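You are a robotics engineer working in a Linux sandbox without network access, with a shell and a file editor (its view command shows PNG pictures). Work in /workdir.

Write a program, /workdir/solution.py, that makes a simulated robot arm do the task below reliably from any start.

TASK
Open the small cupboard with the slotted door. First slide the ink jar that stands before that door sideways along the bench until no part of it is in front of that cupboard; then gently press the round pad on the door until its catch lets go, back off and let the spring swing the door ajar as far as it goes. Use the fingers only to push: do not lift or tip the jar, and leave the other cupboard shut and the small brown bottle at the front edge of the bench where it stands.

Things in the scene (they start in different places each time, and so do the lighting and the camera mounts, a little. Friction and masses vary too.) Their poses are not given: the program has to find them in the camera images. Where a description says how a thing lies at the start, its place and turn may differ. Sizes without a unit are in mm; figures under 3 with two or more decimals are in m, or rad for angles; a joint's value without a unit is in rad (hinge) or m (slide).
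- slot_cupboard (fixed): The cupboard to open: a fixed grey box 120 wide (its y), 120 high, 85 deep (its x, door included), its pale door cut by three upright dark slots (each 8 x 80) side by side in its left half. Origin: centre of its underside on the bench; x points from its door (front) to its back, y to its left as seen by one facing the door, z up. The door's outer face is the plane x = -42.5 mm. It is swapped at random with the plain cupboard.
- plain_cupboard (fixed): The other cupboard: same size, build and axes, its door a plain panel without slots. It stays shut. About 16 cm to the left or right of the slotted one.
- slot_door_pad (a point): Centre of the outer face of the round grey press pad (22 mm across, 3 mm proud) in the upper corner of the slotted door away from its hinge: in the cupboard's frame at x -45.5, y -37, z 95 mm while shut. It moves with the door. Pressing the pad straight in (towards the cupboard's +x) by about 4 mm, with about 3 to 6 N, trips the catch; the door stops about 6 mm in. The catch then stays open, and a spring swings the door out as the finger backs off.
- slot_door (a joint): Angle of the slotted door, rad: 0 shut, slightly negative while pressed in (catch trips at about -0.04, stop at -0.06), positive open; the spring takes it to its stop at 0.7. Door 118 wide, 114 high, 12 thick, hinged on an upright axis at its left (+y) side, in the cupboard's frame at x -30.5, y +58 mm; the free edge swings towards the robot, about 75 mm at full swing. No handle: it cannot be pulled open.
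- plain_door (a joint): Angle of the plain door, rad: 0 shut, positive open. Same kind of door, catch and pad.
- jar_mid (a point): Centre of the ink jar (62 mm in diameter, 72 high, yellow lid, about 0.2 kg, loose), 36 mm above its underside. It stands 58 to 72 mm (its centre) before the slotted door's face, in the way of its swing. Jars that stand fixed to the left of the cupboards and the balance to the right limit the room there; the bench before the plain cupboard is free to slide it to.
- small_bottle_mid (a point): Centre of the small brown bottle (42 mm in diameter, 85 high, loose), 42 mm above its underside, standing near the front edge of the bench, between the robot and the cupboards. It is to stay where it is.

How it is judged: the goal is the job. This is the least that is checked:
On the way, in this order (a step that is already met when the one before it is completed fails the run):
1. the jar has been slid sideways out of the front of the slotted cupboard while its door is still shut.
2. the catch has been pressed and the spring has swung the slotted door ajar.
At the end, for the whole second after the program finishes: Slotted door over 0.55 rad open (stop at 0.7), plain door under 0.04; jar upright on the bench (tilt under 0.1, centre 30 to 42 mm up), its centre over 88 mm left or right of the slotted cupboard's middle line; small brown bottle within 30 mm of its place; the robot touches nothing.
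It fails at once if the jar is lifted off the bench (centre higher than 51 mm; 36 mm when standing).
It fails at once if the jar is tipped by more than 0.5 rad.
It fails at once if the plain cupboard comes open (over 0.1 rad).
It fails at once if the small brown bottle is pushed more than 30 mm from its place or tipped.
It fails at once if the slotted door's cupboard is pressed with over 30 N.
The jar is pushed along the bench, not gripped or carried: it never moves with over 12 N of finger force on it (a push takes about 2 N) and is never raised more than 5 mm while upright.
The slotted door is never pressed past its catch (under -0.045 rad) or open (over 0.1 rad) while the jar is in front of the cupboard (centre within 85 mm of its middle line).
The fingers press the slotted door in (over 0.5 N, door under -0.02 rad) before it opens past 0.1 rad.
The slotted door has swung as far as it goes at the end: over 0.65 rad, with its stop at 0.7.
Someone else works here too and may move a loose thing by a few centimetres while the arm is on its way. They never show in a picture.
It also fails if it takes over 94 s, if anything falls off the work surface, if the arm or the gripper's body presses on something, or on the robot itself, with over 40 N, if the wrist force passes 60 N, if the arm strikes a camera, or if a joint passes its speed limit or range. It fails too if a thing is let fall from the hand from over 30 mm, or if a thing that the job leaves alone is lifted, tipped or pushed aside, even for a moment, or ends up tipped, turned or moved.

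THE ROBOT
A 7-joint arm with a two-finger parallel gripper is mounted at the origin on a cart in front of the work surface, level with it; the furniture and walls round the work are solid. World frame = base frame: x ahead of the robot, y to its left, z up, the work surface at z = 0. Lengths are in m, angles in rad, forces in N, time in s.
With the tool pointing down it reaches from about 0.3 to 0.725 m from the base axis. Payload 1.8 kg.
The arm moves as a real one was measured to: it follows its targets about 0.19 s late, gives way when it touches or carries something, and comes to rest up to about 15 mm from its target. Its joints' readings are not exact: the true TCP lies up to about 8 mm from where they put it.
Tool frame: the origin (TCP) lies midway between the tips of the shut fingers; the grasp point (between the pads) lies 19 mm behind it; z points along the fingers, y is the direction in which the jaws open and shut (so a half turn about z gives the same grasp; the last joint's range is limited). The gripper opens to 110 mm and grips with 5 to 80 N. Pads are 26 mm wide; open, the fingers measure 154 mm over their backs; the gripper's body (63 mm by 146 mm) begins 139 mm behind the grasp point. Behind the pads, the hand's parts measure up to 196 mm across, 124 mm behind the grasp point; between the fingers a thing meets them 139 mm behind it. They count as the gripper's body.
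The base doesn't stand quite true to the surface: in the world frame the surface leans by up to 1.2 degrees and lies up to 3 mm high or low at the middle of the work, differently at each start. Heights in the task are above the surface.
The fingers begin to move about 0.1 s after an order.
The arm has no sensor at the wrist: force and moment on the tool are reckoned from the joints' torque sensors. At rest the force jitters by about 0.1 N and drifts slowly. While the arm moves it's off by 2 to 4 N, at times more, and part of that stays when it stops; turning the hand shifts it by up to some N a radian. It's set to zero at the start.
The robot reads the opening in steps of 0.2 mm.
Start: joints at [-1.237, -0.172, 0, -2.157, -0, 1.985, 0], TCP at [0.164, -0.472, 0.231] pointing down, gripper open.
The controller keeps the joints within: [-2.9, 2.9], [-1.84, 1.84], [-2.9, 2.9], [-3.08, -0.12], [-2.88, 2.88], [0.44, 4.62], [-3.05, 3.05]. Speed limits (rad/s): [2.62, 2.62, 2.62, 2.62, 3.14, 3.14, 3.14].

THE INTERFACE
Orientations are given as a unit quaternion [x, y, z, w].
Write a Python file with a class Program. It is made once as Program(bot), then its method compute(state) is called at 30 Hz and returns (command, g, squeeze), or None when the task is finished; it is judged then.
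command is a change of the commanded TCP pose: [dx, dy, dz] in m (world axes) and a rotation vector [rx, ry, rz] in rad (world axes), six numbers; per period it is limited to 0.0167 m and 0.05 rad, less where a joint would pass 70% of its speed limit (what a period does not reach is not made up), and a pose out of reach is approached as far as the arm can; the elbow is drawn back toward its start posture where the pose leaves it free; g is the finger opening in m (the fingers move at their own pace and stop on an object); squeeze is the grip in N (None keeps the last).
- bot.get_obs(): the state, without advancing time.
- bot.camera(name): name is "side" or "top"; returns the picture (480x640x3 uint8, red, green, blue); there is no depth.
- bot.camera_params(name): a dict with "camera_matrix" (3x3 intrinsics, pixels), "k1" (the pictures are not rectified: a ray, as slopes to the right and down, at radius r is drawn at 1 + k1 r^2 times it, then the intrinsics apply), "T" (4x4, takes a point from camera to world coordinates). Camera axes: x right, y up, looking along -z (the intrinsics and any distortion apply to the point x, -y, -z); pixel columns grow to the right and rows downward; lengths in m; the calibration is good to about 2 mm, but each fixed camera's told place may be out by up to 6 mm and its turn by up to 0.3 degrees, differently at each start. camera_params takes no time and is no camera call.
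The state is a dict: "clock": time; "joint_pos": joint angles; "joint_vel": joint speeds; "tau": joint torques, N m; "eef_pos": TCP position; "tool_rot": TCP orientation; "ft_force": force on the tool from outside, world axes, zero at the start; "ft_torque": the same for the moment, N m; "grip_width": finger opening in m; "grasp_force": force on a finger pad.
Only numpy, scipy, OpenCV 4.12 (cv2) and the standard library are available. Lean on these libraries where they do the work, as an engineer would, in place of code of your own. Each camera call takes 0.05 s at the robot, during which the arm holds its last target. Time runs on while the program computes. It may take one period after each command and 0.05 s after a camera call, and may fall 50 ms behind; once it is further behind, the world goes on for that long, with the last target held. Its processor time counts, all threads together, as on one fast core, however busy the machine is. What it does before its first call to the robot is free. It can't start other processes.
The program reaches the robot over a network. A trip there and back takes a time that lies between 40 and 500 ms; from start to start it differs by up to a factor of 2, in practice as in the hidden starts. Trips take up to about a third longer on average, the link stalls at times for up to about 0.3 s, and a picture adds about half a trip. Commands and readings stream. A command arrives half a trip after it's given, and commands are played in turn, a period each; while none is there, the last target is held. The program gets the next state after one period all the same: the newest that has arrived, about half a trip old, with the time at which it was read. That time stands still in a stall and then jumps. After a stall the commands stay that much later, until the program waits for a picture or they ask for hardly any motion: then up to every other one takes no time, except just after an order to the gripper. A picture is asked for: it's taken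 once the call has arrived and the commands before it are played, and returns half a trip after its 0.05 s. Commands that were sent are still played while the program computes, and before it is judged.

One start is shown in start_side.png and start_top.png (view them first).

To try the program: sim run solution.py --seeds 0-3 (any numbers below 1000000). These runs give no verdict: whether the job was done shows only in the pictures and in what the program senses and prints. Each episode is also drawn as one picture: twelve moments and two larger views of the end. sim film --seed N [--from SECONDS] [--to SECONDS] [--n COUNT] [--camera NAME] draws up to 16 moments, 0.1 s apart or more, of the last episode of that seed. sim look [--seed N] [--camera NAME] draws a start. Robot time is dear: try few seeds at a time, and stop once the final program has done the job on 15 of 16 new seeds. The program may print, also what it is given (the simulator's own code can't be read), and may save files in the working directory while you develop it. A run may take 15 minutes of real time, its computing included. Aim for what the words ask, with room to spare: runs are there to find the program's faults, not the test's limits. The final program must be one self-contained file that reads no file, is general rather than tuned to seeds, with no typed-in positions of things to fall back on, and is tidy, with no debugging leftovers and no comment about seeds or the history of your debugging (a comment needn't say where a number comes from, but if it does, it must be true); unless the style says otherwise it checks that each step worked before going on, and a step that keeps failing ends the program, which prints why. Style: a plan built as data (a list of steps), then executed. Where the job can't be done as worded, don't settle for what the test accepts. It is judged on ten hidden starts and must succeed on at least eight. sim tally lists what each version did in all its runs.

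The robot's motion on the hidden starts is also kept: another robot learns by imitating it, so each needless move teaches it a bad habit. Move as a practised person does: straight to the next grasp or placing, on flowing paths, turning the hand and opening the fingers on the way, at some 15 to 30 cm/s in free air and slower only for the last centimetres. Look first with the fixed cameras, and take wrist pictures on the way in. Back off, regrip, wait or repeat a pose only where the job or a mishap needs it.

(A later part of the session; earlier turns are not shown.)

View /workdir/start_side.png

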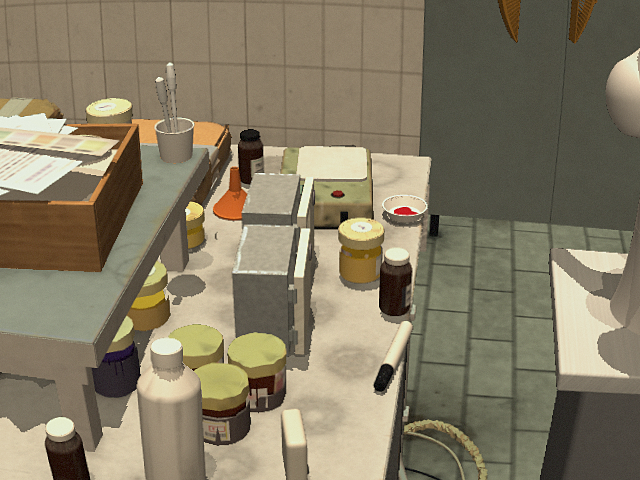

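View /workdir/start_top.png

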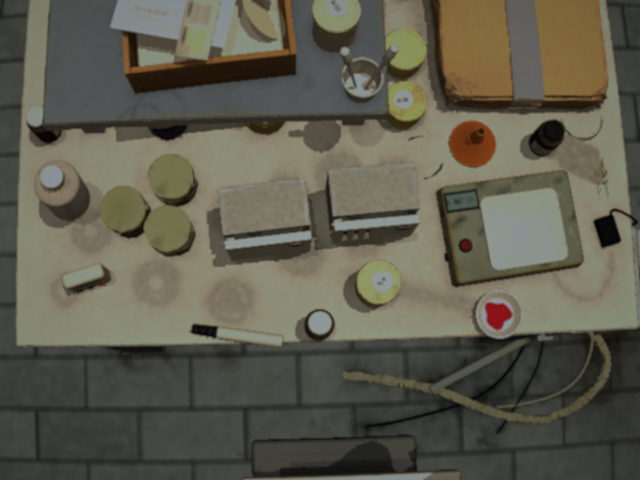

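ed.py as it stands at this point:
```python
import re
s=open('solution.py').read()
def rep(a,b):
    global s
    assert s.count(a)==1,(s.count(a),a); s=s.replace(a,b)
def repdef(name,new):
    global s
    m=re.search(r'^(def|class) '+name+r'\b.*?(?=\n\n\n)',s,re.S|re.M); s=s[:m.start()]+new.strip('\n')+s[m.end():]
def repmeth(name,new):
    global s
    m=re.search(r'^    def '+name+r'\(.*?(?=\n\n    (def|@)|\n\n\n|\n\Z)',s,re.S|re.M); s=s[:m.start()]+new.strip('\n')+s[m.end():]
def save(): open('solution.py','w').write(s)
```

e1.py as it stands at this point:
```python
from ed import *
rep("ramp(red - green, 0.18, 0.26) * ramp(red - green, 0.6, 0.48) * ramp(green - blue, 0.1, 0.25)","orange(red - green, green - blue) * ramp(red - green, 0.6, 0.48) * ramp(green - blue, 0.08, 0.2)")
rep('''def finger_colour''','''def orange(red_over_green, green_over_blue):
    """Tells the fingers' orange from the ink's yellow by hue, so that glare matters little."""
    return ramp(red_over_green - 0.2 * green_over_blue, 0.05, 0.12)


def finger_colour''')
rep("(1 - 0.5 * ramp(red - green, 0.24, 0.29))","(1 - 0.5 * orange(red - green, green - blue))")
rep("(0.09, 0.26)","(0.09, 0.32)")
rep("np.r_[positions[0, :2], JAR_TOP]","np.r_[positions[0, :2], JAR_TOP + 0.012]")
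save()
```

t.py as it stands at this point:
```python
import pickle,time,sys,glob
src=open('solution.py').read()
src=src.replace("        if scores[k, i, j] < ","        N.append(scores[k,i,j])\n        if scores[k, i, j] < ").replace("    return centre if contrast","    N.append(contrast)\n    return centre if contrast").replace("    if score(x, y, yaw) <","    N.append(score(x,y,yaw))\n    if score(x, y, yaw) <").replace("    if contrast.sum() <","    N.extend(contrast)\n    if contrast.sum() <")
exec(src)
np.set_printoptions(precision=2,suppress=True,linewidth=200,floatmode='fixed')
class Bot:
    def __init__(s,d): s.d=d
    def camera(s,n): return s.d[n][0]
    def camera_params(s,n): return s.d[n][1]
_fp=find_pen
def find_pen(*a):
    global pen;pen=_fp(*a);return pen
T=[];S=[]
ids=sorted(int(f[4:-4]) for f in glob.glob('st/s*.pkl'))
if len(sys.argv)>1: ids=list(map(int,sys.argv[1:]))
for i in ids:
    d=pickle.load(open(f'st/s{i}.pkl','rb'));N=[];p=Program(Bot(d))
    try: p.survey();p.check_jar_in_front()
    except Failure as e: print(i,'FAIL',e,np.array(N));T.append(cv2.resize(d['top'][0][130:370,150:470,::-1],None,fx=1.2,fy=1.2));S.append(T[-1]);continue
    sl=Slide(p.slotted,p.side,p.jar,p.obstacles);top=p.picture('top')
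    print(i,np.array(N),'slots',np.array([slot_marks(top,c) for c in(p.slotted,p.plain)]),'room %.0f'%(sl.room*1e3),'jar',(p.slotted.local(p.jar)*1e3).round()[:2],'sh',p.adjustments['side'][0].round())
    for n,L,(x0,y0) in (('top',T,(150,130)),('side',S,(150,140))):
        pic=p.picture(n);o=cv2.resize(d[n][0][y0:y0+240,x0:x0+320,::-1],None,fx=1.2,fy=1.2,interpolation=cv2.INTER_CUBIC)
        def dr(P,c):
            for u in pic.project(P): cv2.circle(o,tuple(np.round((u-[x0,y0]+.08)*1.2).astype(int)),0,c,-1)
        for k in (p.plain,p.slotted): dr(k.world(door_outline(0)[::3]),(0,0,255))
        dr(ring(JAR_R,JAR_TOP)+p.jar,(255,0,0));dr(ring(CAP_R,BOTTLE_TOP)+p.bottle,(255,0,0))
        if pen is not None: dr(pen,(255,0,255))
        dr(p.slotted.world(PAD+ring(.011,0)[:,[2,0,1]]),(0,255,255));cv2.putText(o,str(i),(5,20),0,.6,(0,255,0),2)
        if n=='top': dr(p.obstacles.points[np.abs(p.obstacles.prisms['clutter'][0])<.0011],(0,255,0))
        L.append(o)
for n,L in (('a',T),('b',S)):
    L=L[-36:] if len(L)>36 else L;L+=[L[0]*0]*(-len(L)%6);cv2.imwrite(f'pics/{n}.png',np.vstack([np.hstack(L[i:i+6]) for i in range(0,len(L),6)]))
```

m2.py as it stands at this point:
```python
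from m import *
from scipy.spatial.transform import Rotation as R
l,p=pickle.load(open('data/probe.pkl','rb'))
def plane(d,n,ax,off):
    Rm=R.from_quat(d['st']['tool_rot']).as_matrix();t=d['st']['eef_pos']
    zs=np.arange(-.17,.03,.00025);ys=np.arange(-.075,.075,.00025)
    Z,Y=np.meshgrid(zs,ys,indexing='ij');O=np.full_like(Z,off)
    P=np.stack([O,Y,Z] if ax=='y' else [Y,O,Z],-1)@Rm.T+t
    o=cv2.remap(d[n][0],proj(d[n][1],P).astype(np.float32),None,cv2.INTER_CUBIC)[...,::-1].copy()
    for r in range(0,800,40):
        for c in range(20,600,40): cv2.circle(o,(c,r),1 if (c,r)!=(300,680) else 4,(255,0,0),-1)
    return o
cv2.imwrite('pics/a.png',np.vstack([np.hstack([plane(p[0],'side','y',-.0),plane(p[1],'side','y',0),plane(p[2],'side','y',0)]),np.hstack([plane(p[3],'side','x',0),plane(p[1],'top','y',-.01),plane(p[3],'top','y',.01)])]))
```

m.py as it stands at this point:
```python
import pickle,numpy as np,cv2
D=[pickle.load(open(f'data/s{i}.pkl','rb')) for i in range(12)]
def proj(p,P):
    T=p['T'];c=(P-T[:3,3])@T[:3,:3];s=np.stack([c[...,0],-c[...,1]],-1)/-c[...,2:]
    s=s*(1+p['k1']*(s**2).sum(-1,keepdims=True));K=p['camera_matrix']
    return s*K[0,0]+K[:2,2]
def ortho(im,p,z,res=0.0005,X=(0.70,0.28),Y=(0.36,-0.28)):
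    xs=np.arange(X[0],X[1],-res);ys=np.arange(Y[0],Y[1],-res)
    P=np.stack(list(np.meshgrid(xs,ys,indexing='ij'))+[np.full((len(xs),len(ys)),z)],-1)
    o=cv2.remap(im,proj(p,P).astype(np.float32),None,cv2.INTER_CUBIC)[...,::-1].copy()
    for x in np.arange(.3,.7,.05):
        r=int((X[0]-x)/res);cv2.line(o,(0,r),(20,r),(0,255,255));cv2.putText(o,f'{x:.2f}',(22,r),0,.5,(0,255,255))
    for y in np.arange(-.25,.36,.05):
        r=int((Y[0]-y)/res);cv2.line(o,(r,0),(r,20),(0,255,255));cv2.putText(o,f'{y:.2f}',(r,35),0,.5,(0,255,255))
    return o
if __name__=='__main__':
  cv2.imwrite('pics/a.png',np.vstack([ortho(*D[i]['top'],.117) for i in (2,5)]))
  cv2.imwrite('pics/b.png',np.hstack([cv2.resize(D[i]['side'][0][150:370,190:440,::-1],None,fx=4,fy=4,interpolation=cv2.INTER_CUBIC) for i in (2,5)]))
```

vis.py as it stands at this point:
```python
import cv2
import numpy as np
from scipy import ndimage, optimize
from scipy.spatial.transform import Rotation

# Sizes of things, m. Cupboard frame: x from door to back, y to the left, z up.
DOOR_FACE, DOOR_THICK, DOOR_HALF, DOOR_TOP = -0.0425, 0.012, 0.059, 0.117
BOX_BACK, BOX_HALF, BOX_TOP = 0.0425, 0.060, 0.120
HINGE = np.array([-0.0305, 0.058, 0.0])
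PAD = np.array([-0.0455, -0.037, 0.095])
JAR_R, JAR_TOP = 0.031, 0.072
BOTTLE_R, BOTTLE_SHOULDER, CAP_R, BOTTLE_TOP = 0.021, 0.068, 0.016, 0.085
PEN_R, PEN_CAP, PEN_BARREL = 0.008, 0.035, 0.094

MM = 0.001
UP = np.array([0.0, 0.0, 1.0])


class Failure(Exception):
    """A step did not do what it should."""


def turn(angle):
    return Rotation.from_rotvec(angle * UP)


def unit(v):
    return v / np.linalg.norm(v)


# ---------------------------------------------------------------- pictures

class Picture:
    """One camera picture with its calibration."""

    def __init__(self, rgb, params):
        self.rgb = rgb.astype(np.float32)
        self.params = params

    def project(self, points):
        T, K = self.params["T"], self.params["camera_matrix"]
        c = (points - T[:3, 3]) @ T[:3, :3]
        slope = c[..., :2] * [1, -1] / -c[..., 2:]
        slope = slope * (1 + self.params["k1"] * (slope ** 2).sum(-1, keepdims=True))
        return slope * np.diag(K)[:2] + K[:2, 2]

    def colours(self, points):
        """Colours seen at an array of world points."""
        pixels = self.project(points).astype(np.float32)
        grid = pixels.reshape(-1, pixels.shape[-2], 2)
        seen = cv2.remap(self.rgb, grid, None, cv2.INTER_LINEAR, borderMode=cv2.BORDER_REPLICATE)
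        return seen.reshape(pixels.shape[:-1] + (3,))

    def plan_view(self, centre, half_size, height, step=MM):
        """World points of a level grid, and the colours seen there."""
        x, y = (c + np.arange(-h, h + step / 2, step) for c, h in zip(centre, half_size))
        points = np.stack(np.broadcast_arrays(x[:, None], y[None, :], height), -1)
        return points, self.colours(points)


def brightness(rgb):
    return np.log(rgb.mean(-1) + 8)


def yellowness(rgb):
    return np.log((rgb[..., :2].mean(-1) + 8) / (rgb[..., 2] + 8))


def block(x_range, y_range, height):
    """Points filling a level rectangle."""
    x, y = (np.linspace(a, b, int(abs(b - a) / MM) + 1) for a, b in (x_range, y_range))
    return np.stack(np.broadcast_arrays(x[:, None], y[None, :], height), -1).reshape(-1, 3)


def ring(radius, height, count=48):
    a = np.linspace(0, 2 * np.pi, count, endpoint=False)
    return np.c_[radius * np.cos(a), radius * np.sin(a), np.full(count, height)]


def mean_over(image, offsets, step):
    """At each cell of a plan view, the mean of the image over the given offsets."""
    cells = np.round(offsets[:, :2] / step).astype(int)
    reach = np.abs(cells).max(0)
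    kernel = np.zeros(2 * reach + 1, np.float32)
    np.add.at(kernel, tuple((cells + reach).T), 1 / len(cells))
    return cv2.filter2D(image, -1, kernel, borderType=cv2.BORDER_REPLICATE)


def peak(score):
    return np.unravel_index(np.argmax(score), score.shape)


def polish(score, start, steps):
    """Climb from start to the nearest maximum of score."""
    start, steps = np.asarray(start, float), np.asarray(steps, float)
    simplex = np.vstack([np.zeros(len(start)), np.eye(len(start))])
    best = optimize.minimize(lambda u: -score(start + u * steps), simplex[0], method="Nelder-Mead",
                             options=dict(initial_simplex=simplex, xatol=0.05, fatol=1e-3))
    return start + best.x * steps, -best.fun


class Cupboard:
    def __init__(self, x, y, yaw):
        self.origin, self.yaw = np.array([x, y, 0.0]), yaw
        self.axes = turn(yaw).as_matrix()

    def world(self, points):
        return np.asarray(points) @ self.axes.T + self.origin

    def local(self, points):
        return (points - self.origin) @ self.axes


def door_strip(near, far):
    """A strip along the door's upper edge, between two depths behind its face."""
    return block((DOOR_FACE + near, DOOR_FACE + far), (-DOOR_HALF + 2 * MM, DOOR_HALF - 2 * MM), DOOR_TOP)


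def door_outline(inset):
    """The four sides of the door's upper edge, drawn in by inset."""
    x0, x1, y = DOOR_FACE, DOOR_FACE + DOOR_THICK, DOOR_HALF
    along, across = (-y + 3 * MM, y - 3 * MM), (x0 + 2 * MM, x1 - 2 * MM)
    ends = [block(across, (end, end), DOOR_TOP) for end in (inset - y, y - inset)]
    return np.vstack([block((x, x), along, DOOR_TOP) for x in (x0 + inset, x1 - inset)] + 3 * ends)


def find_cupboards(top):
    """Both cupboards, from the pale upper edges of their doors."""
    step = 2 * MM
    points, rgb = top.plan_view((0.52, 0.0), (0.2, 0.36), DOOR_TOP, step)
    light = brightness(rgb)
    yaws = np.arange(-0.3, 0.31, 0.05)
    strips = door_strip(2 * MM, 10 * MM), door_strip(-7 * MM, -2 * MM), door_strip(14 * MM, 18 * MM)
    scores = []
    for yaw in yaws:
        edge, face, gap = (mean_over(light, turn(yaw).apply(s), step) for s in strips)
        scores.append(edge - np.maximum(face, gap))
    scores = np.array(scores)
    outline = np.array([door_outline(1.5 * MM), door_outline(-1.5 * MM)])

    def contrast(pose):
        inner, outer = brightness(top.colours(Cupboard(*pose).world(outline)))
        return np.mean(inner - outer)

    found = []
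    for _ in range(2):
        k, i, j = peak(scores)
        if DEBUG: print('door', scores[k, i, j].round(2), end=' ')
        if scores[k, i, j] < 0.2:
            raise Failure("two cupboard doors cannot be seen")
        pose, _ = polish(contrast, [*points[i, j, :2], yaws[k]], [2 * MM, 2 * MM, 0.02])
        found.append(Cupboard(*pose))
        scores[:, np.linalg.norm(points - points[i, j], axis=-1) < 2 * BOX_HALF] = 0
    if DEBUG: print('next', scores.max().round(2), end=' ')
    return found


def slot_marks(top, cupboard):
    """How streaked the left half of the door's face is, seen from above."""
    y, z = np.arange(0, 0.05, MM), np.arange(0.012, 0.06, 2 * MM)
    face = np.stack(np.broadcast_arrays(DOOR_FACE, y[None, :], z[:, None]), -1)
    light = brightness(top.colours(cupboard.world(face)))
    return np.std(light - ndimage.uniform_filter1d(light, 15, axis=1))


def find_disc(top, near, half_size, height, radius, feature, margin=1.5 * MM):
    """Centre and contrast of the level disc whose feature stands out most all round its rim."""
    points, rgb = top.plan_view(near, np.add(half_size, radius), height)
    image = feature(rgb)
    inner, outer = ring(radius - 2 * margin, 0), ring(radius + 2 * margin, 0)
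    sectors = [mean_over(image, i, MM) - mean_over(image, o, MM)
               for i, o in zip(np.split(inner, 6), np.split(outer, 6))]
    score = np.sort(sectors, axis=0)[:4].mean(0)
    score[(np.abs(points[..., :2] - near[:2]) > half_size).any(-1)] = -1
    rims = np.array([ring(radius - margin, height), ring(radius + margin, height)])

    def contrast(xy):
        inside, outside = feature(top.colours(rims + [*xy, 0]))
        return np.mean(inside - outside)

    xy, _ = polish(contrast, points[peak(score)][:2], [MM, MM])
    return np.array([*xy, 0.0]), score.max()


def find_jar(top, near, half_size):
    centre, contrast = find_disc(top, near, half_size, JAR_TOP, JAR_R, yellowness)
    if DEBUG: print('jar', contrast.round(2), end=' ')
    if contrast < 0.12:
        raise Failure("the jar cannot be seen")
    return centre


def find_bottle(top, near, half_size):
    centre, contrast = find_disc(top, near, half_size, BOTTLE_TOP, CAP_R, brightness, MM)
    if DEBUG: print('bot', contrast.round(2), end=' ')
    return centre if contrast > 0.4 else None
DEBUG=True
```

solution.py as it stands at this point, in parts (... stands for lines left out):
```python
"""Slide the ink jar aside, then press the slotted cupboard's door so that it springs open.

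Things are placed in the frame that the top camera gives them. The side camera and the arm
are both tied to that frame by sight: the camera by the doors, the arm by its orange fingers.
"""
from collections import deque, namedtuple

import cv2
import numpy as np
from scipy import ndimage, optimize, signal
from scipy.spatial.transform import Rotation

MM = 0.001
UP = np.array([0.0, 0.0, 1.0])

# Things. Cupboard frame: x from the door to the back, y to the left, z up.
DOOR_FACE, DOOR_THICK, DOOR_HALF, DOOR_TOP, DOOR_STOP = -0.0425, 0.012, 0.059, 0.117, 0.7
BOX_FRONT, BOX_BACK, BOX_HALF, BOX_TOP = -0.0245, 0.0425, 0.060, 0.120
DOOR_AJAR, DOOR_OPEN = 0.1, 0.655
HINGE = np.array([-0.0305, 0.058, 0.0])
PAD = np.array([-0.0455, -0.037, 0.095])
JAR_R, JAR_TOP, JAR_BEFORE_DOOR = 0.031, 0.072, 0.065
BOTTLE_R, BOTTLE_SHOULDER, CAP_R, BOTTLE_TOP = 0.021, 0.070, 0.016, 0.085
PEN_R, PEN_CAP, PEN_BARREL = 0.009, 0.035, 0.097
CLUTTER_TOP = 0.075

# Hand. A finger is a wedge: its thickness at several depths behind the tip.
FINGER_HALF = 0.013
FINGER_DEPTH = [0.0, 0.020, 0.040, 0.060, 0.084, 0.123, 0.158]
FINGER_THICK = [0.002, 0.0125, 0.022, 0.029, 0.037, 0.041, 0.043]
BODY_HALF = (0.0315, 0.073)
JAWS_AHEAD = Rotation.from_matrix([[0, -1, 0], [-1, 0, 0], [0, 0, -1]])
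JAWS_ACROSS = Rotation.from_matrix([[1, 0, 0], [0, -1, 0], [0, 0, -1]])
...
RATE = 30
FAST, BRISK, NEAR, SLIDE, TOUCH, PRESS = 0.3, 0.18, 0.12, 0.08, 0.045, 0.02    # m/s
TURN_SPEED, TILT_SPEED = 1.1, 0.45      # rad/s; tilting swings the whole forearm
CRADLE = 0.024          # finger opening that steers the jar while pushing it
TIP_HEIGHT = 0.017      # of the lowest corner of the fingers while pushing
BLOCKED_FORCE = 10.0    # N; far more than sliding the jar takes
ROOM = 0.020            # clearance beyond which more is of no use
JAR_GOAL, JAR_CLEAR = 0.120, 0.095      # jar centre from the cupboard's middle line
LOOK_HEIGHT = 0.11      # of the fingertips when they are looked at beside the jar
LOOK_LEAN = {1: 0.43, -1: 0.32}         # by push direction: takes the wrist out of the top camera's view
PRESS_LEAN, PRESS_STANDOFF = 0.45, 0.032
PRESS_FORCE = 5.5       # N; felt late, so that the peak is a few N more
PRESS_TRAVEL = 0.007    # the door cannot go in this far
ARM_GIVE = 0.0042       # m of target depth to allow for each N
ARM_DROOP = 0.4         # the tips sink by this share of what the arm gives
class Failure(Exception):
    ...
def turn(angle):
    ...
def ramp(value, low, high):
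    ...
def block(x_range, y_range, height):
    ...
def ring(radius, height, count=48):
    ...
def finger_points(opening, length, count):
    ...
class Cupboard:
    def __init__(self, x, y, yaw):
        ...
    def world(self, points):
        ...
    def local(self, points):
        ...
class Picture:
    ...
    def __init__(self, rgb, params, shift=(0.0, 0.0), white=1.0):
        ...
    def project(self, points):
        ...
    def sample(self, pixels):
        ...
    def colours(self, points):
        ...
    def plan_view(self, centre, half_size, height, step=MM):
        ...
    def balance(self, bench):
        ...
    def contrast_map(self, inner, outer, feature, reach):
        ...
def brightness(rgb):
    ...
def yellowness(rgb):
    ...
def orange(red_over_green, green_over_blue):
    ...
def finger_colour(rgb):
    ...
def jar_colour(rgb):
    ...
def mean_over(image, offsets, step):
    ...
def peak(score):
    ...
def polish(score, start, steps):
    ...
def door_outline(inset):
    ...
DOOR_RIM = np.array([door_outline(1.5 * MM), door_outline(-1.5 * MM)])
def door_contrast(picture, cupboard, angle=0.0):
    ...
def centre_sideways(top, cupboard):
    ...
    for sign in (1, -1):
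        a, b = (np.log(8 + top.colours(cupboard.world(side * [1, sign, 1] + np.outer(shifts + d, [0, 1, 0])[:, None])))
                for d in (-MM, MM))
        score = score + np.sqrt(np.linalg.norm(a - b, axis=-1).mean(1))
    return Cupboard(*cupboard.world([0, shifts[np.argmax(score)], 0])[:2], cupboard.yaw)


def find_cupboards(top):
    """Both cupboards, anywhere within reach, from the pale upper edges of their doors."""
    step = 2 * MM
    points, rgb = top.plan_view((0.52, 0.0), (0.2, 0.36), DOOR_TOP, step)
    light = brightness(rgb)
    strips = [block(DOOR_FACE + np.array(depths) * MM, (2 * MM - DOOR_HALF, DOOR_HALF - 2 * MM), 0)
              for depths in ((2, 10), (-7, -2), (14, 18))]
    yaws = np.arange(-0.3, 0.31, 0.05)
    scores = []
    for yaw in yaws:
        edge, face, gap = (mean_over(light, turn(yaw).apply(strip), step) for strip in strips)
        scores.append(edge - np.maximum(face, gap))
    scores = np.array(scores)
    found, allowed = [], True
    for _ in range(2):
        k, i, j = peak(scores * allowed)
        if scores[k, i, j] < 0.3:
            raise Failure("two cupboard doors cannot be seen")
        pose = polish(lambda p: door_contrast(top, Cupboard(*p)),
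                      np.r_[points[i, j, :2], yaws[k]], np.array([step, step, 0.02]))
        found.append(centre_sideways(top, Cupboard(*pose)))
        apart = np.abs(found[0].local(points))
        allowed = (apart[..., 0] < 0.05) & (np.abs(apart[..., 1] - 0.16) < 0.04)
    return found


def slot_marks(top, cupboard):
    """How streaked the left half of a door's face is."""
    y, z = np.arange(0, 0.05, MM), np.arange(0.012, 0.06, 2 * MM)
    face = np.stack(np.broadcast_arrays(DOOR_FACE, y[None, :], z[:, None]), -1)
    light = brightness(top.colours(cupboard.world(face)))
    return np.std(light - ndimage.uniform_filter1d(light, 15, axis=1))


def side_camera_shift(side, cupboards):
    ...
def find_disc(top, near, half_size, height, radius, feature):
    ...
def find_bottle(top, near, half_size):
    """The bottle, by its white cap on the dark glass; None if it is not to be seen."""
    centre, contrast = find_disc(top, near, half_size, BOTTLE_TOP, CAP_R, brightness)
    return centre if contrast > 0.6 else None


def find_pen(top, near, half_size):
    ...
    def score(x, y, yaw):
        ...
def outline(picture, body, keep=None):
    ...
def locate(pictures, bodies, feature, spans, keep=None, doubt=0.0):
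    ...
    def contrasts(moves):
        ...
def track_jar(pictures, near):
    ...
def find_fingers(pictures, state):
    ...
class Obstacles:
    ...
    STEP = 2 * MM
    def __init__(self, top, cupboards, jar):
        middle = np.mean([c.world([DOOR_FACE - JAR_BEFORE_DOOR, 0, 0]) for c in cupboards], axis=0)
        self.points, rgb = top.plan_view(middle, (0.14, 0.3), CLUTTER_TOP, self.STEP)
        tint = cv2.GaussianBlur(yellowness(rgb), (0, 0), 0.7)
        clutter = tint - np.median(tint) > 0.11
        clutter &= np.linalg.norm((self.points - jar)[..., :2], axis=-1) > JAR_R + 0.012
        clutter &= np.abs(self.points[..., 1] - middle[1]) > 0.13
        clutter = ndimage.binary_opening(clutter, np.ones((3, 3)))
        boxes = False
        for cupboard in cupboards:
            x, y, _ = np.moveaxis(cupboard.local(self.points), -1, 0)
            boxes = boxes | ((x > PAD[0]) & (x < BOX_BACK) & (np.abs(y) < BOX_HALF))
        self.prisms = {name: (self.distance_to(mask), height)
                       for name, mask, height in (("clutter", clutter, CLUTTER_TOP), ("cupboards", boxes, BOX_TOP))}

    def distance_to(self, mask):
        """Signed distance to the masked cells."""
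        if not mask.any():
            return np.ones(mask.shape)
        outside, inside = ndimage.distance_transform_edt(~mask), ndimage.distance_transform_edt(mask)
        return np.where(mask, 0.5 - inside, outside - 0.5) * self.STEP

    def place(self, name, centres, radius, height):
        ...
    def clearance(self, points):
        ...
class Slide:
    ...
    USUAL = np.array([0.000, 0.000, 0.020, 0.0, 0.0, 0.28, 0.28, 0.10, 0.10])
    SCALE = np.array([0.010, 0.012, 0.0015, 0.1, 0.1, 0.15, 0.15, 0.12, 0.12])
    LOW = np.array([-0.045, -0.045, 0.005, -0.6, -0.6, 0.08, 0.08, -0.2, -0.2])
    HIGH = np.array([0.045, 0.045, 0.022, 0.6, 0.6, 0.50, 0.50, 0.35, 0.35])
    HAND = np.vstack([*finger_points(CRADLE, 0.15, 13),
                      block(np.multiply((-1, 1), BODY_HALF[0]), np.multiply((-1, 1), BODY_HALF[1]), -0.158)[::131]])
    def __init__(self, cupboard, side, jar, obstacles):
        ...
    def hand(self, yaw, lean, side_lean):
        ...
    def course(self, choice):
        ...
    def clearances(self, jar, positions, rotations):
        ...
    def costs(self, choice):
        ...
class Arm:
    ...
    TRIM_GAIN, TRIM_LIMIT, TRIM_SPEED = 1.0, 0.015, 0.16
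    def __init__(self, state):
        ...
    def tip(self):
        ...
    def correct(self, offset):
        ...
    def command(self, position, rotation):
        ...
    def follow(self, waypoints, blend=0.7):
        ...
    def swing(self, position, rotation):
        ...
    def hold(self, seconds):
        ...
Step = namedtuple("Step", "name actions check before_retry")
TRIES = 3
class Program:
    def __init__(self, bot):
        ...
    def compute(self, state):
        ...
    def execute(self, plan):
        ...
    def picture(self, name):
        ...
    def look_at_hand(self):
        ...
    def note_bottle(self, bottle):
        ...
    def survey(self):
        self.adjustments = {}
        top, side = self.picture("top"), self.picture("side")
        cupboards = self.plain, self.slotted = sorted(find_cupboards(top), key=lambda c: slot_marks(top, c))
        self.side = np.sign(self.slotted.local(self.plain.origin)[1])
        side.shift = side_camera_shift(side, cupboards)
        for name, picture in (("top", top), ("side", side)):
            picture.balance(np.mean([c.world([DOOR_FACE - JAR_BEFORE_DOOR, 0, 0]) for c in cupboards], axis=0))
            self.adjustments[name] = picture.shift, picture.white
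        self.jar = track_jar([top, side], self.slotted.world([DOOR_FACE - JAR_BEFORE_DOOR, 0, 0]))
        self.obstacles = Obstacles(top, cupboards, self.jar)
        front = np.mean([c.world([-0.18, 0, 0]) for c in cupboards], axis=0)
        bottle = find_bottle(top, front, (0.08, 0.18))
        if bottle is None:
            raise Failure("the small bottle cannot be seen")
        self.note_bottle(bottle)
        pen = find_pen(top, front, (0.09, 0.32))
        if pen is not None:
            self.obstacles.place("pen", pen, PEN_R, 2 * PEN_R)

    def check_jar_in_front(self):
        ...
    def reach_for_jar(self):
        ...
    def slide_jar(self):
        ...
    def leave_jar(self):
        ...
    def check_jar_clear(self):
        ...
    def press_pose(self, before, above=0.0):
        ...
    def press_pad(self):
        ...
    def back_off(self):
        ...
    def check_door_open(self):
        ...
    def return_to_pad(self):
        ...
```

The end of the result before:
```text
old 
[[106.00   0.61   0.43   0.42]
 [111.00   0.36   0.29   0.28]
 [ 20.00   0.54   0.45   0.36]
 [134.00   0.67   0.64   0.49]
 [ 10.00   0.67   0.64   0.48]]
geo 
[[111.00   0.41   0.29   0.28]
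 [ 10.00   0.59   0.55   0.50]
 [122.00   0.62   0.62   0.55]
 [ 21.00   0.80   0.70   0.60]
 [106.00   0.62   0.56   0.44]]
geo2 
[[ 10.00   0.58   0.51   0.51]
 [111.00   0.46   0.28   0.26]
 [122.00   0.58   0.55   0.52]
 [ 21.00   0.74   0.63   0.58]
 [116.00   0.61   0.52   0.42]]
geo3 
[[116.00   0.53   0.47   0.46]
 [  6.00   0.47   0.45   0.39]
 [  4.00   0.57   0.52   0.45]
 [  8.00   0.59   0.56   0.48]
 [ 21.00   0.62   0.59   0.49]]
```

```bash
cd /workdir; cat > e1.py <<'E'
from ed import *
repdef('find_cupboards','''
def find_cupboards(top):
    """Both cupboards, anywhere within reach: two pale door edges side by side, each with a dark gap behind."""
    step = 2 * MM
    points, rgb = top.plan_view((0.52, 0.0), (0.2, 0.36), DOOR_TOP, step)
    light = brightness(rgb)
    strips = [block(DOOR_FACE + np.array(depths) * MM, (2 * MM - DOOR_HALF, DOOR_HALF - 2 * MM), 0)
              for depths in ((-7, -2), (2, 10), (14, 18), (27, 37))]
    yaws = np.arange(-0.25, 0.26, 0.05)
    face, edge, gap, roof = np.array([[mean_over(light, turn(yaw).apply(strip), step) for yaw in yaws]
                                      for strip in strips])
    by_yaw = np.cbrt((edge - face).clip(0) * (edge - gap).clip(0) * (roof - gap).clip(0))
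    score = by_yaw.max(0)
    cells = np.argwhere((score == ndimage.maximum_filter(score, (11, 41))) & (score > 0.12))
    candidates = [(score[i, j], np.r_[points[i, j, :2], yaws[by_yaw[:, i, j].argmax()]]) for i, j in cells]
    pairs = []
    for (score_a, a), (score_b, b) in combinations(candidates, 2):
        depth, width, _ = np.abs(Cupboard(*a).local(np.r_[b[:2], 0]))
        if depth < 0.035 and abs(width - CUPBOARD_SPACING) < 0.035:
            pairs.append((score_a * score_b, a, b))
    if not pairs:
        raise Failure("two cupboard doors cannot be seen")
    poses = [polish(lambda p: door_contrast(top, Cupboard(*p)), pose, np.array([step, step, 0.02]))
             for pose in max(pairs, key=lambda pair: pair[0])[1:]]
    return [centre_sideways(top, Cupboard(*pose)) for pose in poses]
''')
rep("from collections import deque, namedtuple\n","from collections import deque, namedtuple\nfrom itertools import combinations\n")
rep("CLUTTER_TOP = 0.075","FIXED_JAR_TOP, BALANCE_TOP = 0.075, 0.055\nCUPBOARD_SPACING = 0.155")
import ed
a=ed.s.index("        self.points, rgb = top.plan_view(middle");b=ed.s.index("    def distance_to")
ed.s=ed.s[:a]+'''        self.prisms = {}
        # Both are told by their yellow: the jars' is on their lids, the balance's on its flank.
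        for name, side, level, height in (("fixed jars", 1, FIXED_JAR_TOP, FIXED_JAR_TOP),
                                          ("balance", -1, BALANCE_TOP / 3, BALANCE_TOP)):
            self.points, rgb = top.plan_view(middle, (0.14, 0.3), level, self.STEP)
            tint = cv2.GaussianBlur(yellowness(rgb), (0, 0), 0.7)
            mask = tint - np.median(tint) > 0.11
            mask &= np.linalg.norm((self.points - jar)[..., :2], axis=-1) > JAR_R + 0.016
            mask &= side * (self.points[..., 1] - middle[1]) > 0.13
            self.prisms[name] = self.distance_to(ndimage.binary_opening(mask, np.ones((3, 3)))), height
        boxes = False
        for cupboard in cupboards:
            x, y, _ = np.moveaxis(cupboard.local(self.points), -1, 0)
            boxes = boxes | ((x > PAD[0]) & (x < BOX_BACK) & (np.abs(y) < BOX_HALF))
        self.prisms["cupboards"] = self.distance_to(boxes), BOX_TOP

'''+ed.s[b:]
rep("centre if contrast > 0.6","centre if contrast > 0.45")
save()
E
python3 e1.py
python3 - <<'E'
s=open('t.py').read()
s=s.replace('''replace("        if scores[k, i, j] < ","        N.append(scores[k,i,j])\\n        if scores[k, i, j] < ")''','''replace("    if not pairs:","    N.extend((sorted(p[0]**.5 for p in pairs)[::-1]+[0,0])[:2])\\n    if not pairs:")''')
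s=s.replace("dr(p.obstacles.points[np.abs(p.obstacles.prisms['clutter'][0])<.0011],(0,255,0))","dr(p.obstacles.points[np.abs(p.obstacles.prisms['balance'][0])<.0011],(0,255,0))")
s=s.replace("fx=1.2,fy=1.2","fx=Z,fy=Z").replace("+.08)*1.2","+.5-.5/Z)*Z").replace("T=[];S=[]","T=[];S=[];Z=2 if len(sys.argv)>1 else 1.2;C=3 if Z==2 else 6").replace("%6","%C").replace("i+6]","i+C]").replace("len(L),6)","len(L),C)")
open('t.py','w').write(s)
E
python3 t.py | cut -c1-110; python3 t.py 111 114 115 106 20 109 >/dev/null; python3 -c "
import cv2,numpy as np;cv2.imwrite('pics/a.png',np.vstack([cv2.imread('pics/a.png'),cv2.imread('pics/b.png')]))"
```

View /workdir/pics/a.png

```text
0 [0.66 0.41 0.58 0.58 1.11 3.27] slots [0.06 0.01] room 14 jar [-102.00   15.00] sh [4.00 6.00]
1 [0.77 0.45 0.52 0.44 1.06 3.31] slots [0.10 0.00] room 25 jar [-114.00   11.00] sh [-1.00 -2.00]
2 [0.81 0.50 0.47 0.55 1.07 3.29] slots [0.13 0.01] room 17 jar [-105.00    3.00] sh [-2.00  7.00]
3 [0.76 0.44 0.44 0.42 1.12 3.33] slots [0.20 0.01] room 16 jar [-112.00   -4.00] sh [ 0.00 -1.00]
4 [0.77 0.47 0.53 0.37 1.10 3.30] slots [0.22 0.01] room 17 jar [-101.00   -5.00] sh [-6.00  1.00]
5 [0.85 0.51 0.53 0.49 1.07 3.33] slots [0.23 0.01] room 10 jar [-99.00   9.00] sh [-1.00  1.00]
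6 [0.62 0.36 0.48 0.67 0.81 2.64] slots [0.18 0.01] room 16 jar [-113.00  -24.00] sh [1.00 1.00]
7 [0.95 0.52 0.53 0.36 1.12 3.41] slots [0.17 0.01] room 19 jar [-107.00   -8.00] sh [ 0.00 -1.00]
8 [0.79 0.48 0.64 0.48 1.09 3.23] slots [0.21 0.01] room 19 jar [-107.00  -14.00] sh [ 2.00 -4.00]
9 [0.86 0.50 0.64 0.44 1.02 3.34] slots [0.15 0.01] room 16 jar [-109.00   -6.00] sh [1.00 9.00]
10 [0.57 0.33 0.49 0.26 0.91 2.63] slots [0.12 0.00] room 10 jar [-101.00   17.00] sh [-2.00  4.00]
11 [0.74 0.45 0.49 0.52 0.95 3.33] slots [0.13 0.01] room 18 jar [-105.00   -8.00] sh [-15.00   0.00]
20 [0.54 0.32 0.55 0.53 0.69 2.69] slots [0.09 0.02] room 15 jar [-107.00    6.00] sh [-6.00 -1.00]
21 [0.74 0.38 0.60 0.31 0.95 2.57] slots [0.15 0.01] room 15 jar [-106.00  -16.00] sh [9.00 2.00]
22 [0.83 0.48 0.47 0.44 1.11 3.34] slots [0.22 0.01] room 19 jar [-106.00    3.00] sh [-0.00  4.00]
23 [0.72 0.42 0.72 0.60 0.95 3.17] slots [0.11 0.01] room 17 jar [-107.00   -6.00] sh [-1.00  2.00]
24 [1.02 0.56 0.38 0.38 1.01 2.72] slots [0.19 0.01] room 19 jar [-101.00   11.00] sh [-4.00 -8.00]
25 [0.67 0.36 0.62 0.59 0.96 2.77] slots [0.09 0.00] room 8 jar [-112.00   13.00] sh [-2.00  2.00]
100 [0.74 0.38 0.36 0.43 0.83 2.53] slots [0.14 0.01] room 16 jar [-113.00   24.00] sh [-6.00  7.00]
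101 [0.85 0.49 0.44 0.57 1.04 3.33] slots [0.14 0.01] room 18 jar [-110.00   16.00] sh [-0.00 -2.00]
102 [0.73 0.41 0.44 0.52 0.94 2.66] slots [0.04 0.00] room 23 jar [-111.00  -20.00] sh [ 6.00 -4.00]
103 [0.88 0.51 0.56 0.42 1.15 3.37] slots [0.17 0.03] room 13 jar [-106.00   -2.00] sh [ 3.00 -1.00]
104 [0.75 0.43 0.51 0.70 1.01 3.25] slots [0.09 0.00] room 11 jar [-104.00  -22.00] sh [-1.00 -0.00]
105 [0.92 0.39 0.62 0.42 1.05 3.37] slots [0.18 0.01] room 15 jar [-111.00    1.00] sh [ 7.00 -6.00]
106 [0.59 0.40 0.61 0.56 1.08 3.29] slots [0.11 0.00] room 24 jar [-113.00    7.00] sh [-3.00  0.00]
107 [0.74 0.46 0.70 0.54 1.03 3.21] slots [0.18 0.01] room 19 jar [-103.00  -15.00] sh [-4.00  4.00]
108 [0.80 0.48 0.53 0.62 1.11 3.37] slots [0.10 0.01] room 17 jar [-104.00    3.00] sh [-3.00  2.00]
109 [0.78 0.46 0.55 0.23 1.15 3.38] slots [0.21 0.01] room 12 jar [-100.00   20.00] sh [-3.00  9.00]
110 [0.70 0.42 0.63 0.34 0.97 3.26] slots [0.12 0.01] room 20 jar [-107.00    0.00] sh [-9.00 -7.00]
111 [0.36 0.18 0.69 0.42 0.87 3.26] slots [0.07 0.00] room 16 jar [-111.00   -9.00] sh [-2.00 -2.00]
112 [0.61 0.39 0.67 0.51 1.06 3.33] slots [0.09 0.02] room 17 jar [-103.00  -23.00] sh [ 5.00 -5.00]
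113 [0.70 0.39 0.59 0.44 0.97 2.78] slots [0.17 0.01] room 19 jar [-104.00   -2.00] sh [-2.00 -3.00]
114 [0.78 0.47 0.38 0.26 1.05 3.31] slots [0.19 0.01] room 11 jar [-113.00  -19.00] sh [-8.00  3.00]
115 [0.78 0.43 0.53 0.31 0.83 3.07] slots [0.21 0.01] room 13 jar [-107.00  -20.00] sh [-2.00  2.00]
116 [0.62 0.39 0.54 0.57 0.86 2.68] slots [0.15 0.01] room 19 jar [-107.00  -10.00] sh [-1.00 -5.00]
117 [0.56 0.36 0.72 0.43 1.08 3.37] slots [0.11 0.01] room 10 jar [-106.00   19.00] sh [1.00 4.00]
118 [0.76 0.46 0.63 0.43 1.15 3.38] slots [0.21 0.01] room 18 jar [-101.00  -20.00] sh [-2.00 -1.00]
119 [0.81 0.38 0.69 0.53 1.09 3.16] slots [0.12 0.01] room 18 jar [-100.00  -18.00] sh [3.00 5.00]
120 [0.84 0.49 0.61 0.52 1.05 3.33] slots [0.15 0.01] room 16 jar [-106.00  -24.00] sh [-5.00  6.00]
121 [0.52 0.31 0.60 0.63 0.96 2.59] slots [0.14 0.00] room 17 jar [-114.00   14.00] sh [-7.00  6.00]
122 [0.62 0.37 0.41 0.51 0.91 2.79] slots [0.09 0.01] room 19 jar [-102.00  -24.00] sh [-4.00 -4.00]
123 [0.77 0.35 0.72 0.71 0.97 3.25] slots [0.07 0.01] room 13 jar [-103.00    0.00] sh [ 5.00 -3.00]
124 [0.84 0.43 0.72 0.40 1.10 3.33] slots [0.12 0.01] room 14 jar [-111.00  -10.00] sh [11.00  8.00]
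125 [0.65 0.37 0.54 0.60 0.91 2.66] slots [0.09 0.01] room 17 jar [-111.00    7.00] sh [-0.00  0.00]
126 [0.82 0.48 0.64 0.58 1.12 3.33] slots [0.11 0.01] room 17 jar [-112.00   14.00] sh [-1.00 -2.00]
127 [0.54 0.34 0.62 0.57 1.03 2.79] slots [0.17 0.01] room 18 jar [-113.00   20.00] sh [ 3.00 -4.00]
128 [0.66 0.39 0.70 0.66 1.13 3.29] slots [0.21 0.00] room 21 jar [-109.00   18.00] sh [-2.00  4.00]
129 [0.82 0.48 0.62 0.32 1.07 3.35] slots [0.10 0.01] room 15 jar [-109.00  -15.00] sh [3.00 1.00]
130 [0.95 0.52 0.69 0.57 1.12 3.40] slots [0.11 0.02] room 16 jar [-113.00   -4.00] sh [ 2.00 -4.00]
131 [0.82 0.49 0.60 0.65 1.02 3.39] slots [0.16 0.01] room 16 jar [-102.00   15.00] sh [ 1.00 -0.00]
132 [0.66 0.36 0.37 0.47 0.92 3.04] slots [0.10 0.04] room 19 jar [-111.00   25.00] sh [4.00 1.00]
133 [0.57 0.30 0.65 0.62 0.90 2.70] slots [0.11 0.01] room 16 jar [-105.00   11.00] sh [ 7.00 -1.00]
134 [0.66 0.38 0.60 0.54 1.16 3.32] slots [0.16 0.00] room 14 jar [-110.00    5.00] sh [-0.00  7.00]
135 [0.65 0.34 0.66 0.25 0.95 2.64] slots [0.08 0.01] room 17 jar [-106.00    1.00] sh [-4.00 10.00]
```

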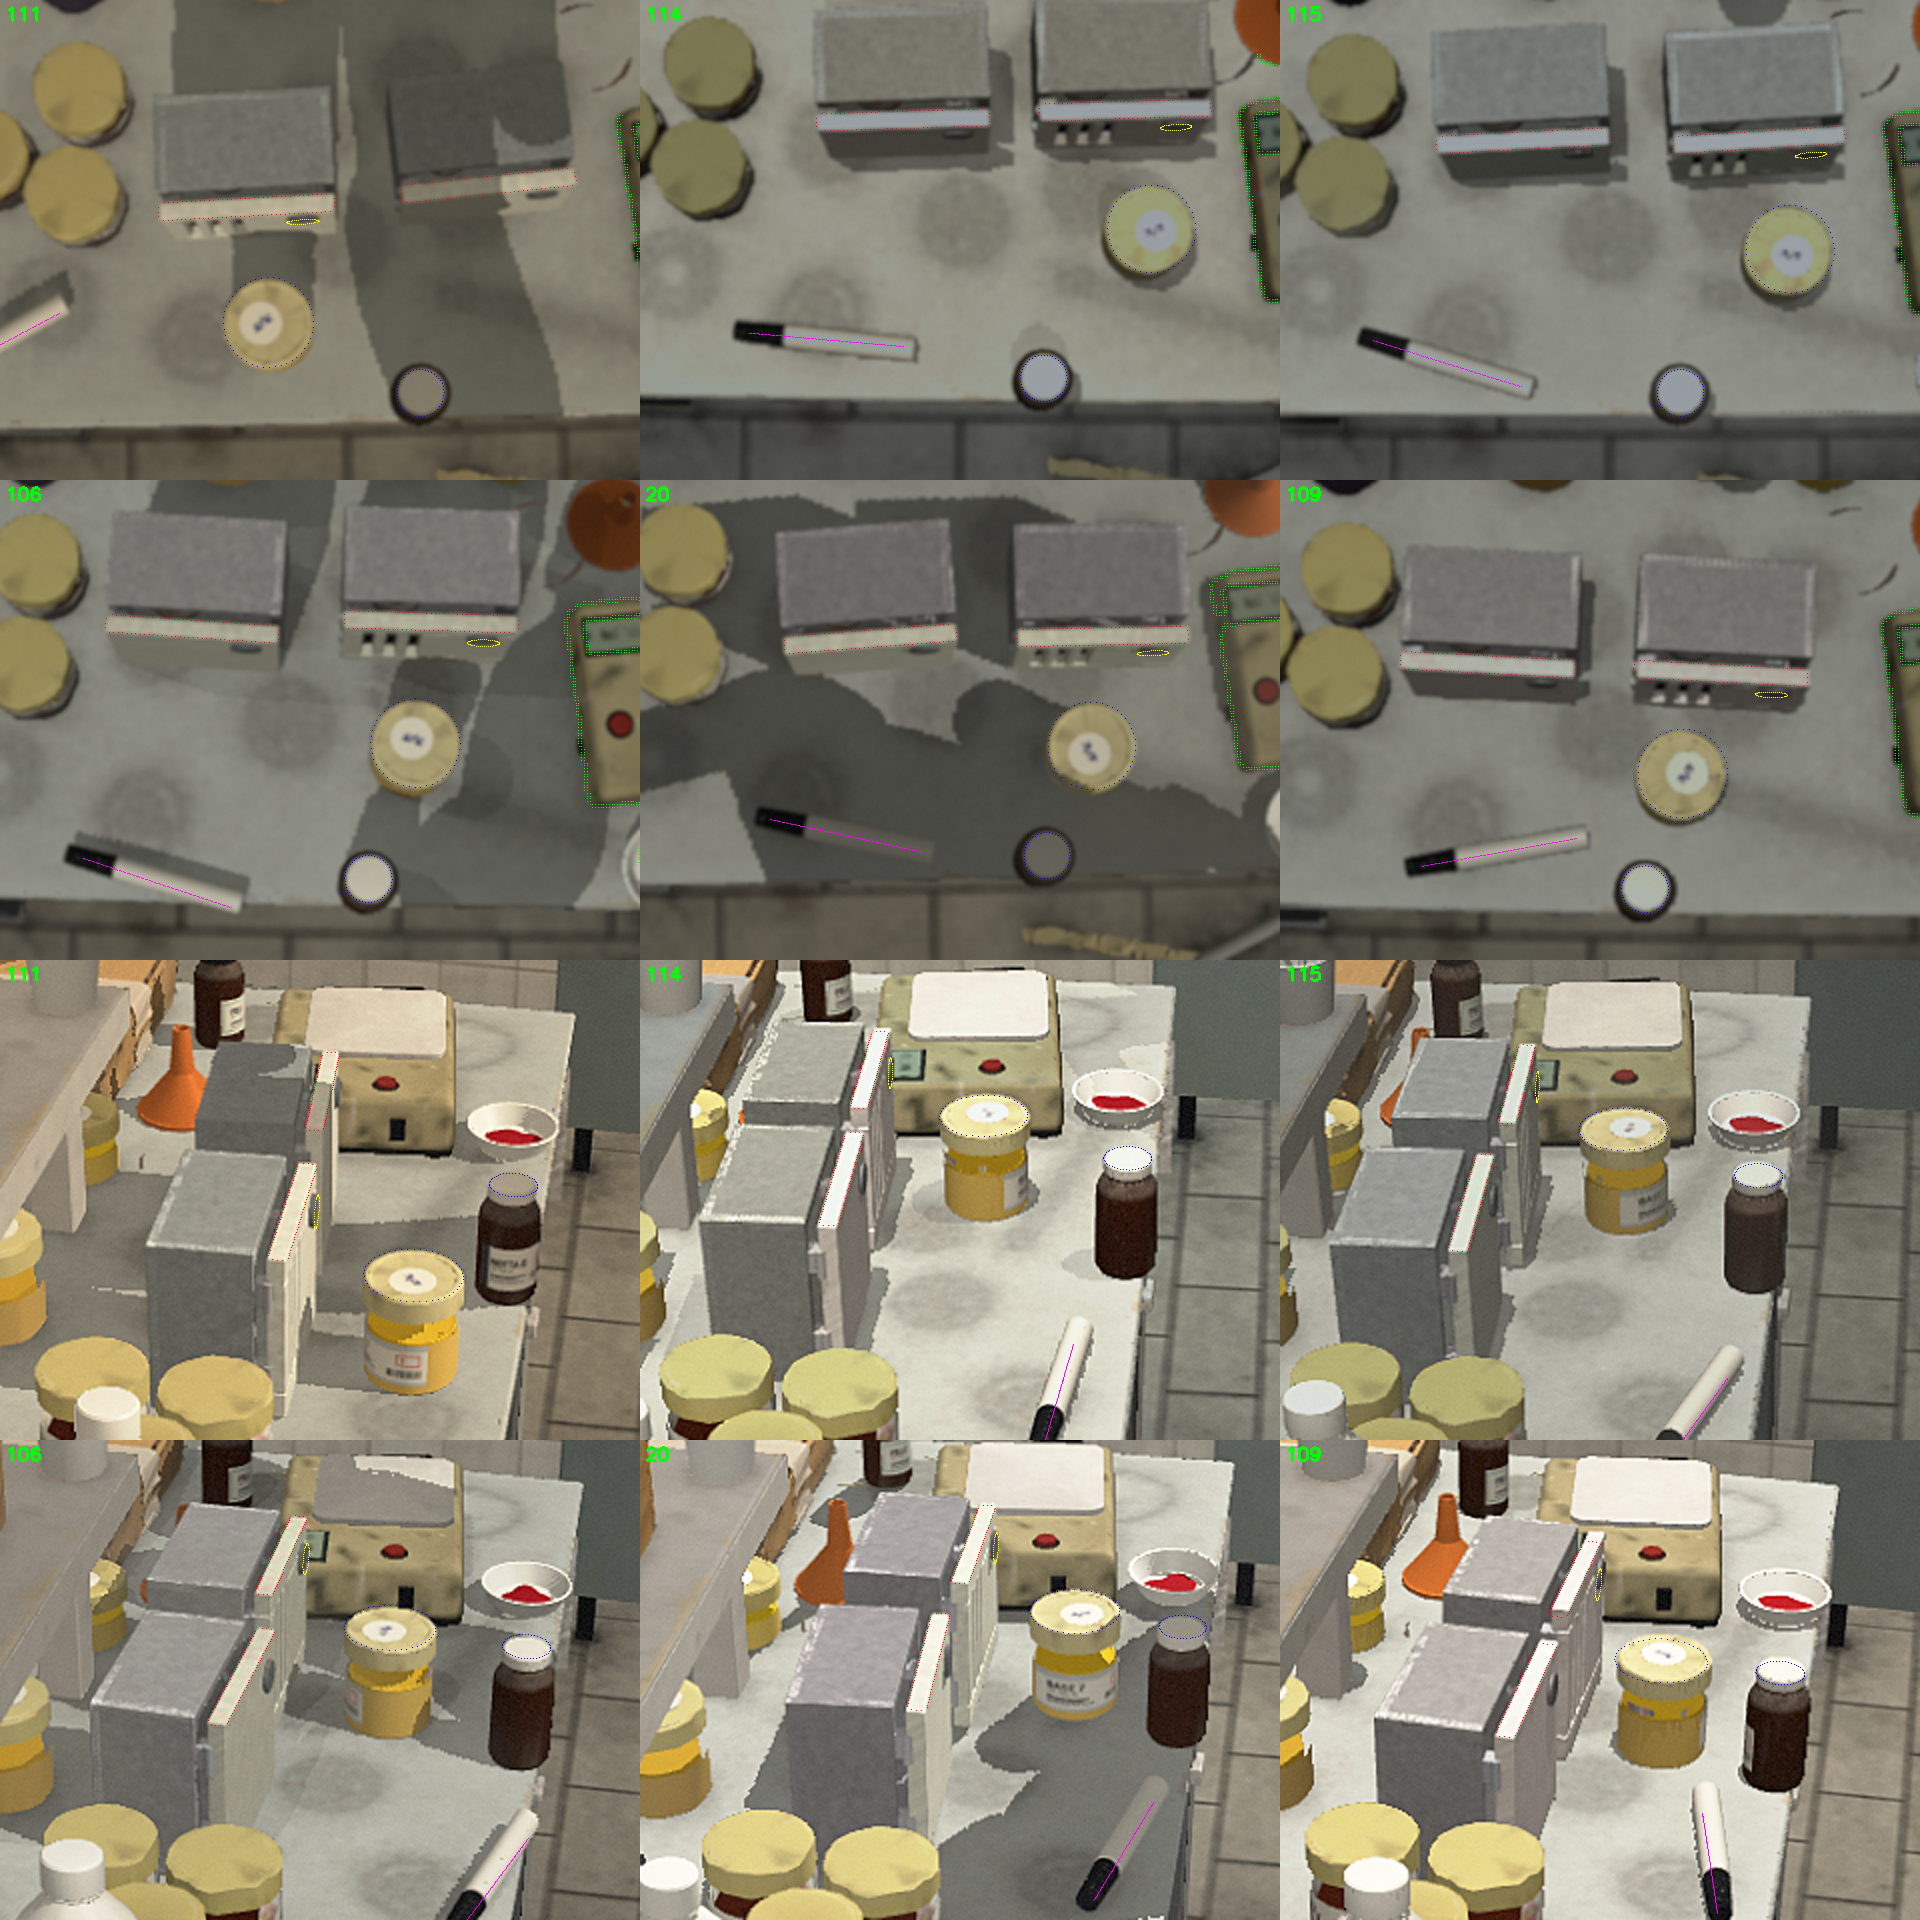

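```bash
cd /workdir; cat > e1.py <<'E'
from ed import *
repdef('slot_marks','''
def slotted_signs(top, cupboard):
    """Signs of the slotted door: streaks on the left half of its face, and a yellow lid before it."""
    y, z = np.arange(0, 0.05, MM), np.arange(0.012, 0.06, 2 * MM)
    face = np.stack(np.broadcast_arrays(DOOR_FACE, y[None, :], z[:, None]), -1)
    light = brightness(top.colours(cupboard.world(face)))
    streaks = np.std(light - ndimage.uniform_filter1d(light, 15, axis=1))
    _, lid = find_disc(top, cupboard.world(JAR_PLACE), (0.03, 0.04), JAR_TOP, JAR_R, yellowness)
    return streaks + lid
''')
rep("slot_marks(top, c)","slotted_signs(top, c)")
rep("JAR_R, JAR_TOP, JAR_BEFORE_DOOR = 0.031, 0.072, 0.065","JAR_R, JAR_TOP = 0.031, 0.072\nJAR_PLACE = np.array([DOOR_FACE - 0.065, 0.0, 0.0])     # round which the jar is sought")
import ed
ed.s=ed.s.replace("[DOOR_FACE - JAR_BEFORE_DOOR, 0, 0]","JAR_PLACE")
save()
E
python3 e1.py; sed -i 's/slot_marks/slotted_signs/' t.py; python3 t.py | grep -o 'slots[^]]*]\|FAIL' | sort | sed -n '1,3p;$p'
cat > t4.py <<'E'
import pickle,glob
exec(open('solution.py').read())
np.set_printoptions(precision=1,suppress=True,linewidth=200,floatmode='fixed')
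class Bot:
    def __init__(s,d): s.d=d
    def camera(s,n): return s.d[n][0]
    def camera_params(s,n): return s.d[n][1]
for f in sorted(glob.glob('st/s*.pkl'))[::3]:
    p=Program(Bot(pickle.load(open(f,'rb'))));p.survey();o=[]
    for a in np.arange(8)*np.pi/4:
        j=p.jar+.03*np.array([np.cos(a),p.side*np.sin(a),0]);c=p.obstacles.clearance(j[None]).min()-JAR_R
        o.append('%3.0f(%3.0f)'%(Slide(p.slotted,p.side,j,p.obstacles).room*1e3,c*1e3))
    print(f[3:-4],int(p.side),*o)
for f in glob.glob('old/run*')+glob.glob('data/run*'):
    d=pickle.load(open(f,'rb'));k=Cupboard(*d['cup']);W={}
    for n,im,pa,sh,st in d['pics'][:2]:
        q=Picture(im,pa);q.balance(k.world([-.1075,.078*d['side'],0]));W[n]=q.white
    for i in (2,4):
        P=[Picture(im,pa,sh,W[n]) for n,im,pa,sh,st in d['pics'][i:i+2]];_l=locate
        def loc(*a,**k):
            global c;m,c=_l(*a,**k);return m,c
        locate=loc;m=find_fingers(P,d['pics'][i+1][4]);locate=_l
        print((m-next(e['off'] for e in d['log'] if e['npic']>i))*1e3,c*10,end='   ')
    print(f)
E
python3 t4.py
```

```text
slots [0.20 0.01]
slots [0.20 0.01]
slots [0.22 0.01]
slots [0.44 0.02]
s0 -1   5( -5)   8(  1)  18( 22)  27( 44)  17( 46)  15( 48)  13( 28)  -1(  6)
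s100 -1   1(  6)  13( 13)  17( 31)  14( 10)  12(  7)  16( 21)  16( 20)  11( 15)
s103 1   7( -1)  11(  6)  12( 27)  12( 16)  12( 23)  11( 46)   8( 31)   7( 10)
s106 1  11(  5)  16( 14)  24( 36)  18( 24)  17( 21)  18( 40)  15( 35)  17( 14)
s109 1  -0( -7)   7(  2)  11( 19)   9(  9)  11(  6)  11( 25)  11( 23)   7(  2)
s111 -1  10(  4)  15( 13)  16( 34)  15( 35)  15( 53)  15( 55)  17( 33)  16( 13)
s114 1   5(  6)  16( 14)  24( 34)  19( 49)   9( 54)  -0( 31) -11( 21)  -7( 16)
s117 -1   7( -0)  12(  8)  18( 28)  17( 45)  17( 39)  16( 34)  14( 16) -17(  8)
s120 -1   5( -1)  12(  8)  16( 27)  11( 11)  10( 14)  15( 18)  16( 28)  12(  8)
s123 1   4( -4)  10(  6)  13( 26)  13( 11)  13( 18)  13( 40)  13( 24)  11(  4)
s126 -1  11(  5)  17( 16)  27( 38)  22( 33)  19( 23)  18( 29)  16( 33)   7( 12)
s129 1   9(  2)  14(  9)  16( 30)  15( 47)  16( 62)  15( 41)  -3( 30)  -2( 12)
s132 1   9(  4)  15( 11)  19( 32)  15( 15)  13( 13)  17( 32)  18( 36)  17( 15)
s135 -1   6( -1)  13( 10)  21( 32)  17( 14)  10(  3)  15( 10)  15( 26)  11(  5)
s21 -1   6( -1)  10(  6)  15( 24)  10( 13)   9(  8)  13(  7)  15( 28)  14( 10)
s24 1   3( -5)   9(  4)  19( 25)  18( 46)  17( 55)  15( 46)  10( 25)  11(  4)
s4 1   3( -7)   8(  2)  18( 23)  28( 45)  19( 53)   9( 45)  -2( 23)  10(  2)
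s7 1   8( -0)  13( 11)  21( 32)  18( 22)  17( 18)  18( 36)  19( 28)  14(  8)
[ 0.0  0.0 -0.5] [9.5 9.5]   [0.0 0.0 0.0] [7.7 9.6]   old/run_564_115.pkl
[0.0 1.0 0.0] [9.4 8.0]   [ 3.5 -1.0 -9.0] [9.1 9.2]   old/run_572_949.pkl
[-0.5  2.0  1.0] [8.6 9.7]   [ 2.5 -0.5 -6.5] [9.6 9.6]   old/run_566_994.pkl
[ 0.0  1.5 -0.5] [9.6 9.1]   [ 2.5 -0.5 -5.5] [9.8 8.1]   old/run_575_971.pkl
[ 0.0 -1.0 -1.0] [8.3 8.2]   [0.0 0.5 0.5] [8.2 9.9]   old/run_584_117.pkl
[ 0.0 -0.5 -0.5] [9.4 9.2]   [ 1.0  0.0 -0.5] [7.8 9.4]   old/run_547_128.pkl
[ 0.0  0.5 -1.0] [7.4 9.0]   [ 2.0 -0.5 -6.5] [9.8 8.5]   old/run_532_962.pkl
[ 0.0 -1.0 -1.0] [9.4 7.9]   [0.5 0.0 0.0] [8.6 9.3]   old/run_553_116.pkl
[0.0 0.5 0.0] [9.2 9.0]   [ 0.5 -0.5 -1.0] [9.8 8.3]   data/run_566_971.pkl
[ 0.0 -0.5 -1.5] [8.8 9.4]   [ 1.0 -0.5 -0.5] [9.5 9.7]   data/run_523_122.pkl
[ 0.0 -1.5 -1.0] [9.1 9.2]   [0.5 1.0 0.5] [8.2 9.8]   data/run_559_122.pkl
[0.0 1.5 0.0] [8.0 7.8]   [ 3.0  0.5 -7.5] [9.3 8.5]   data/run_570_960.pkl
[ 0.0  0.0 -0.5] [9.8 8.5]   [ 1.0  0.5 -0.0] [9.5 9.4]   data/run_540_123.pkl
[0.0 1.5 0.5] [8.6 8.7]   [ 2.0 -1.0 -6.5] [9.8 8.8]   data/run_542_948.pkl
```

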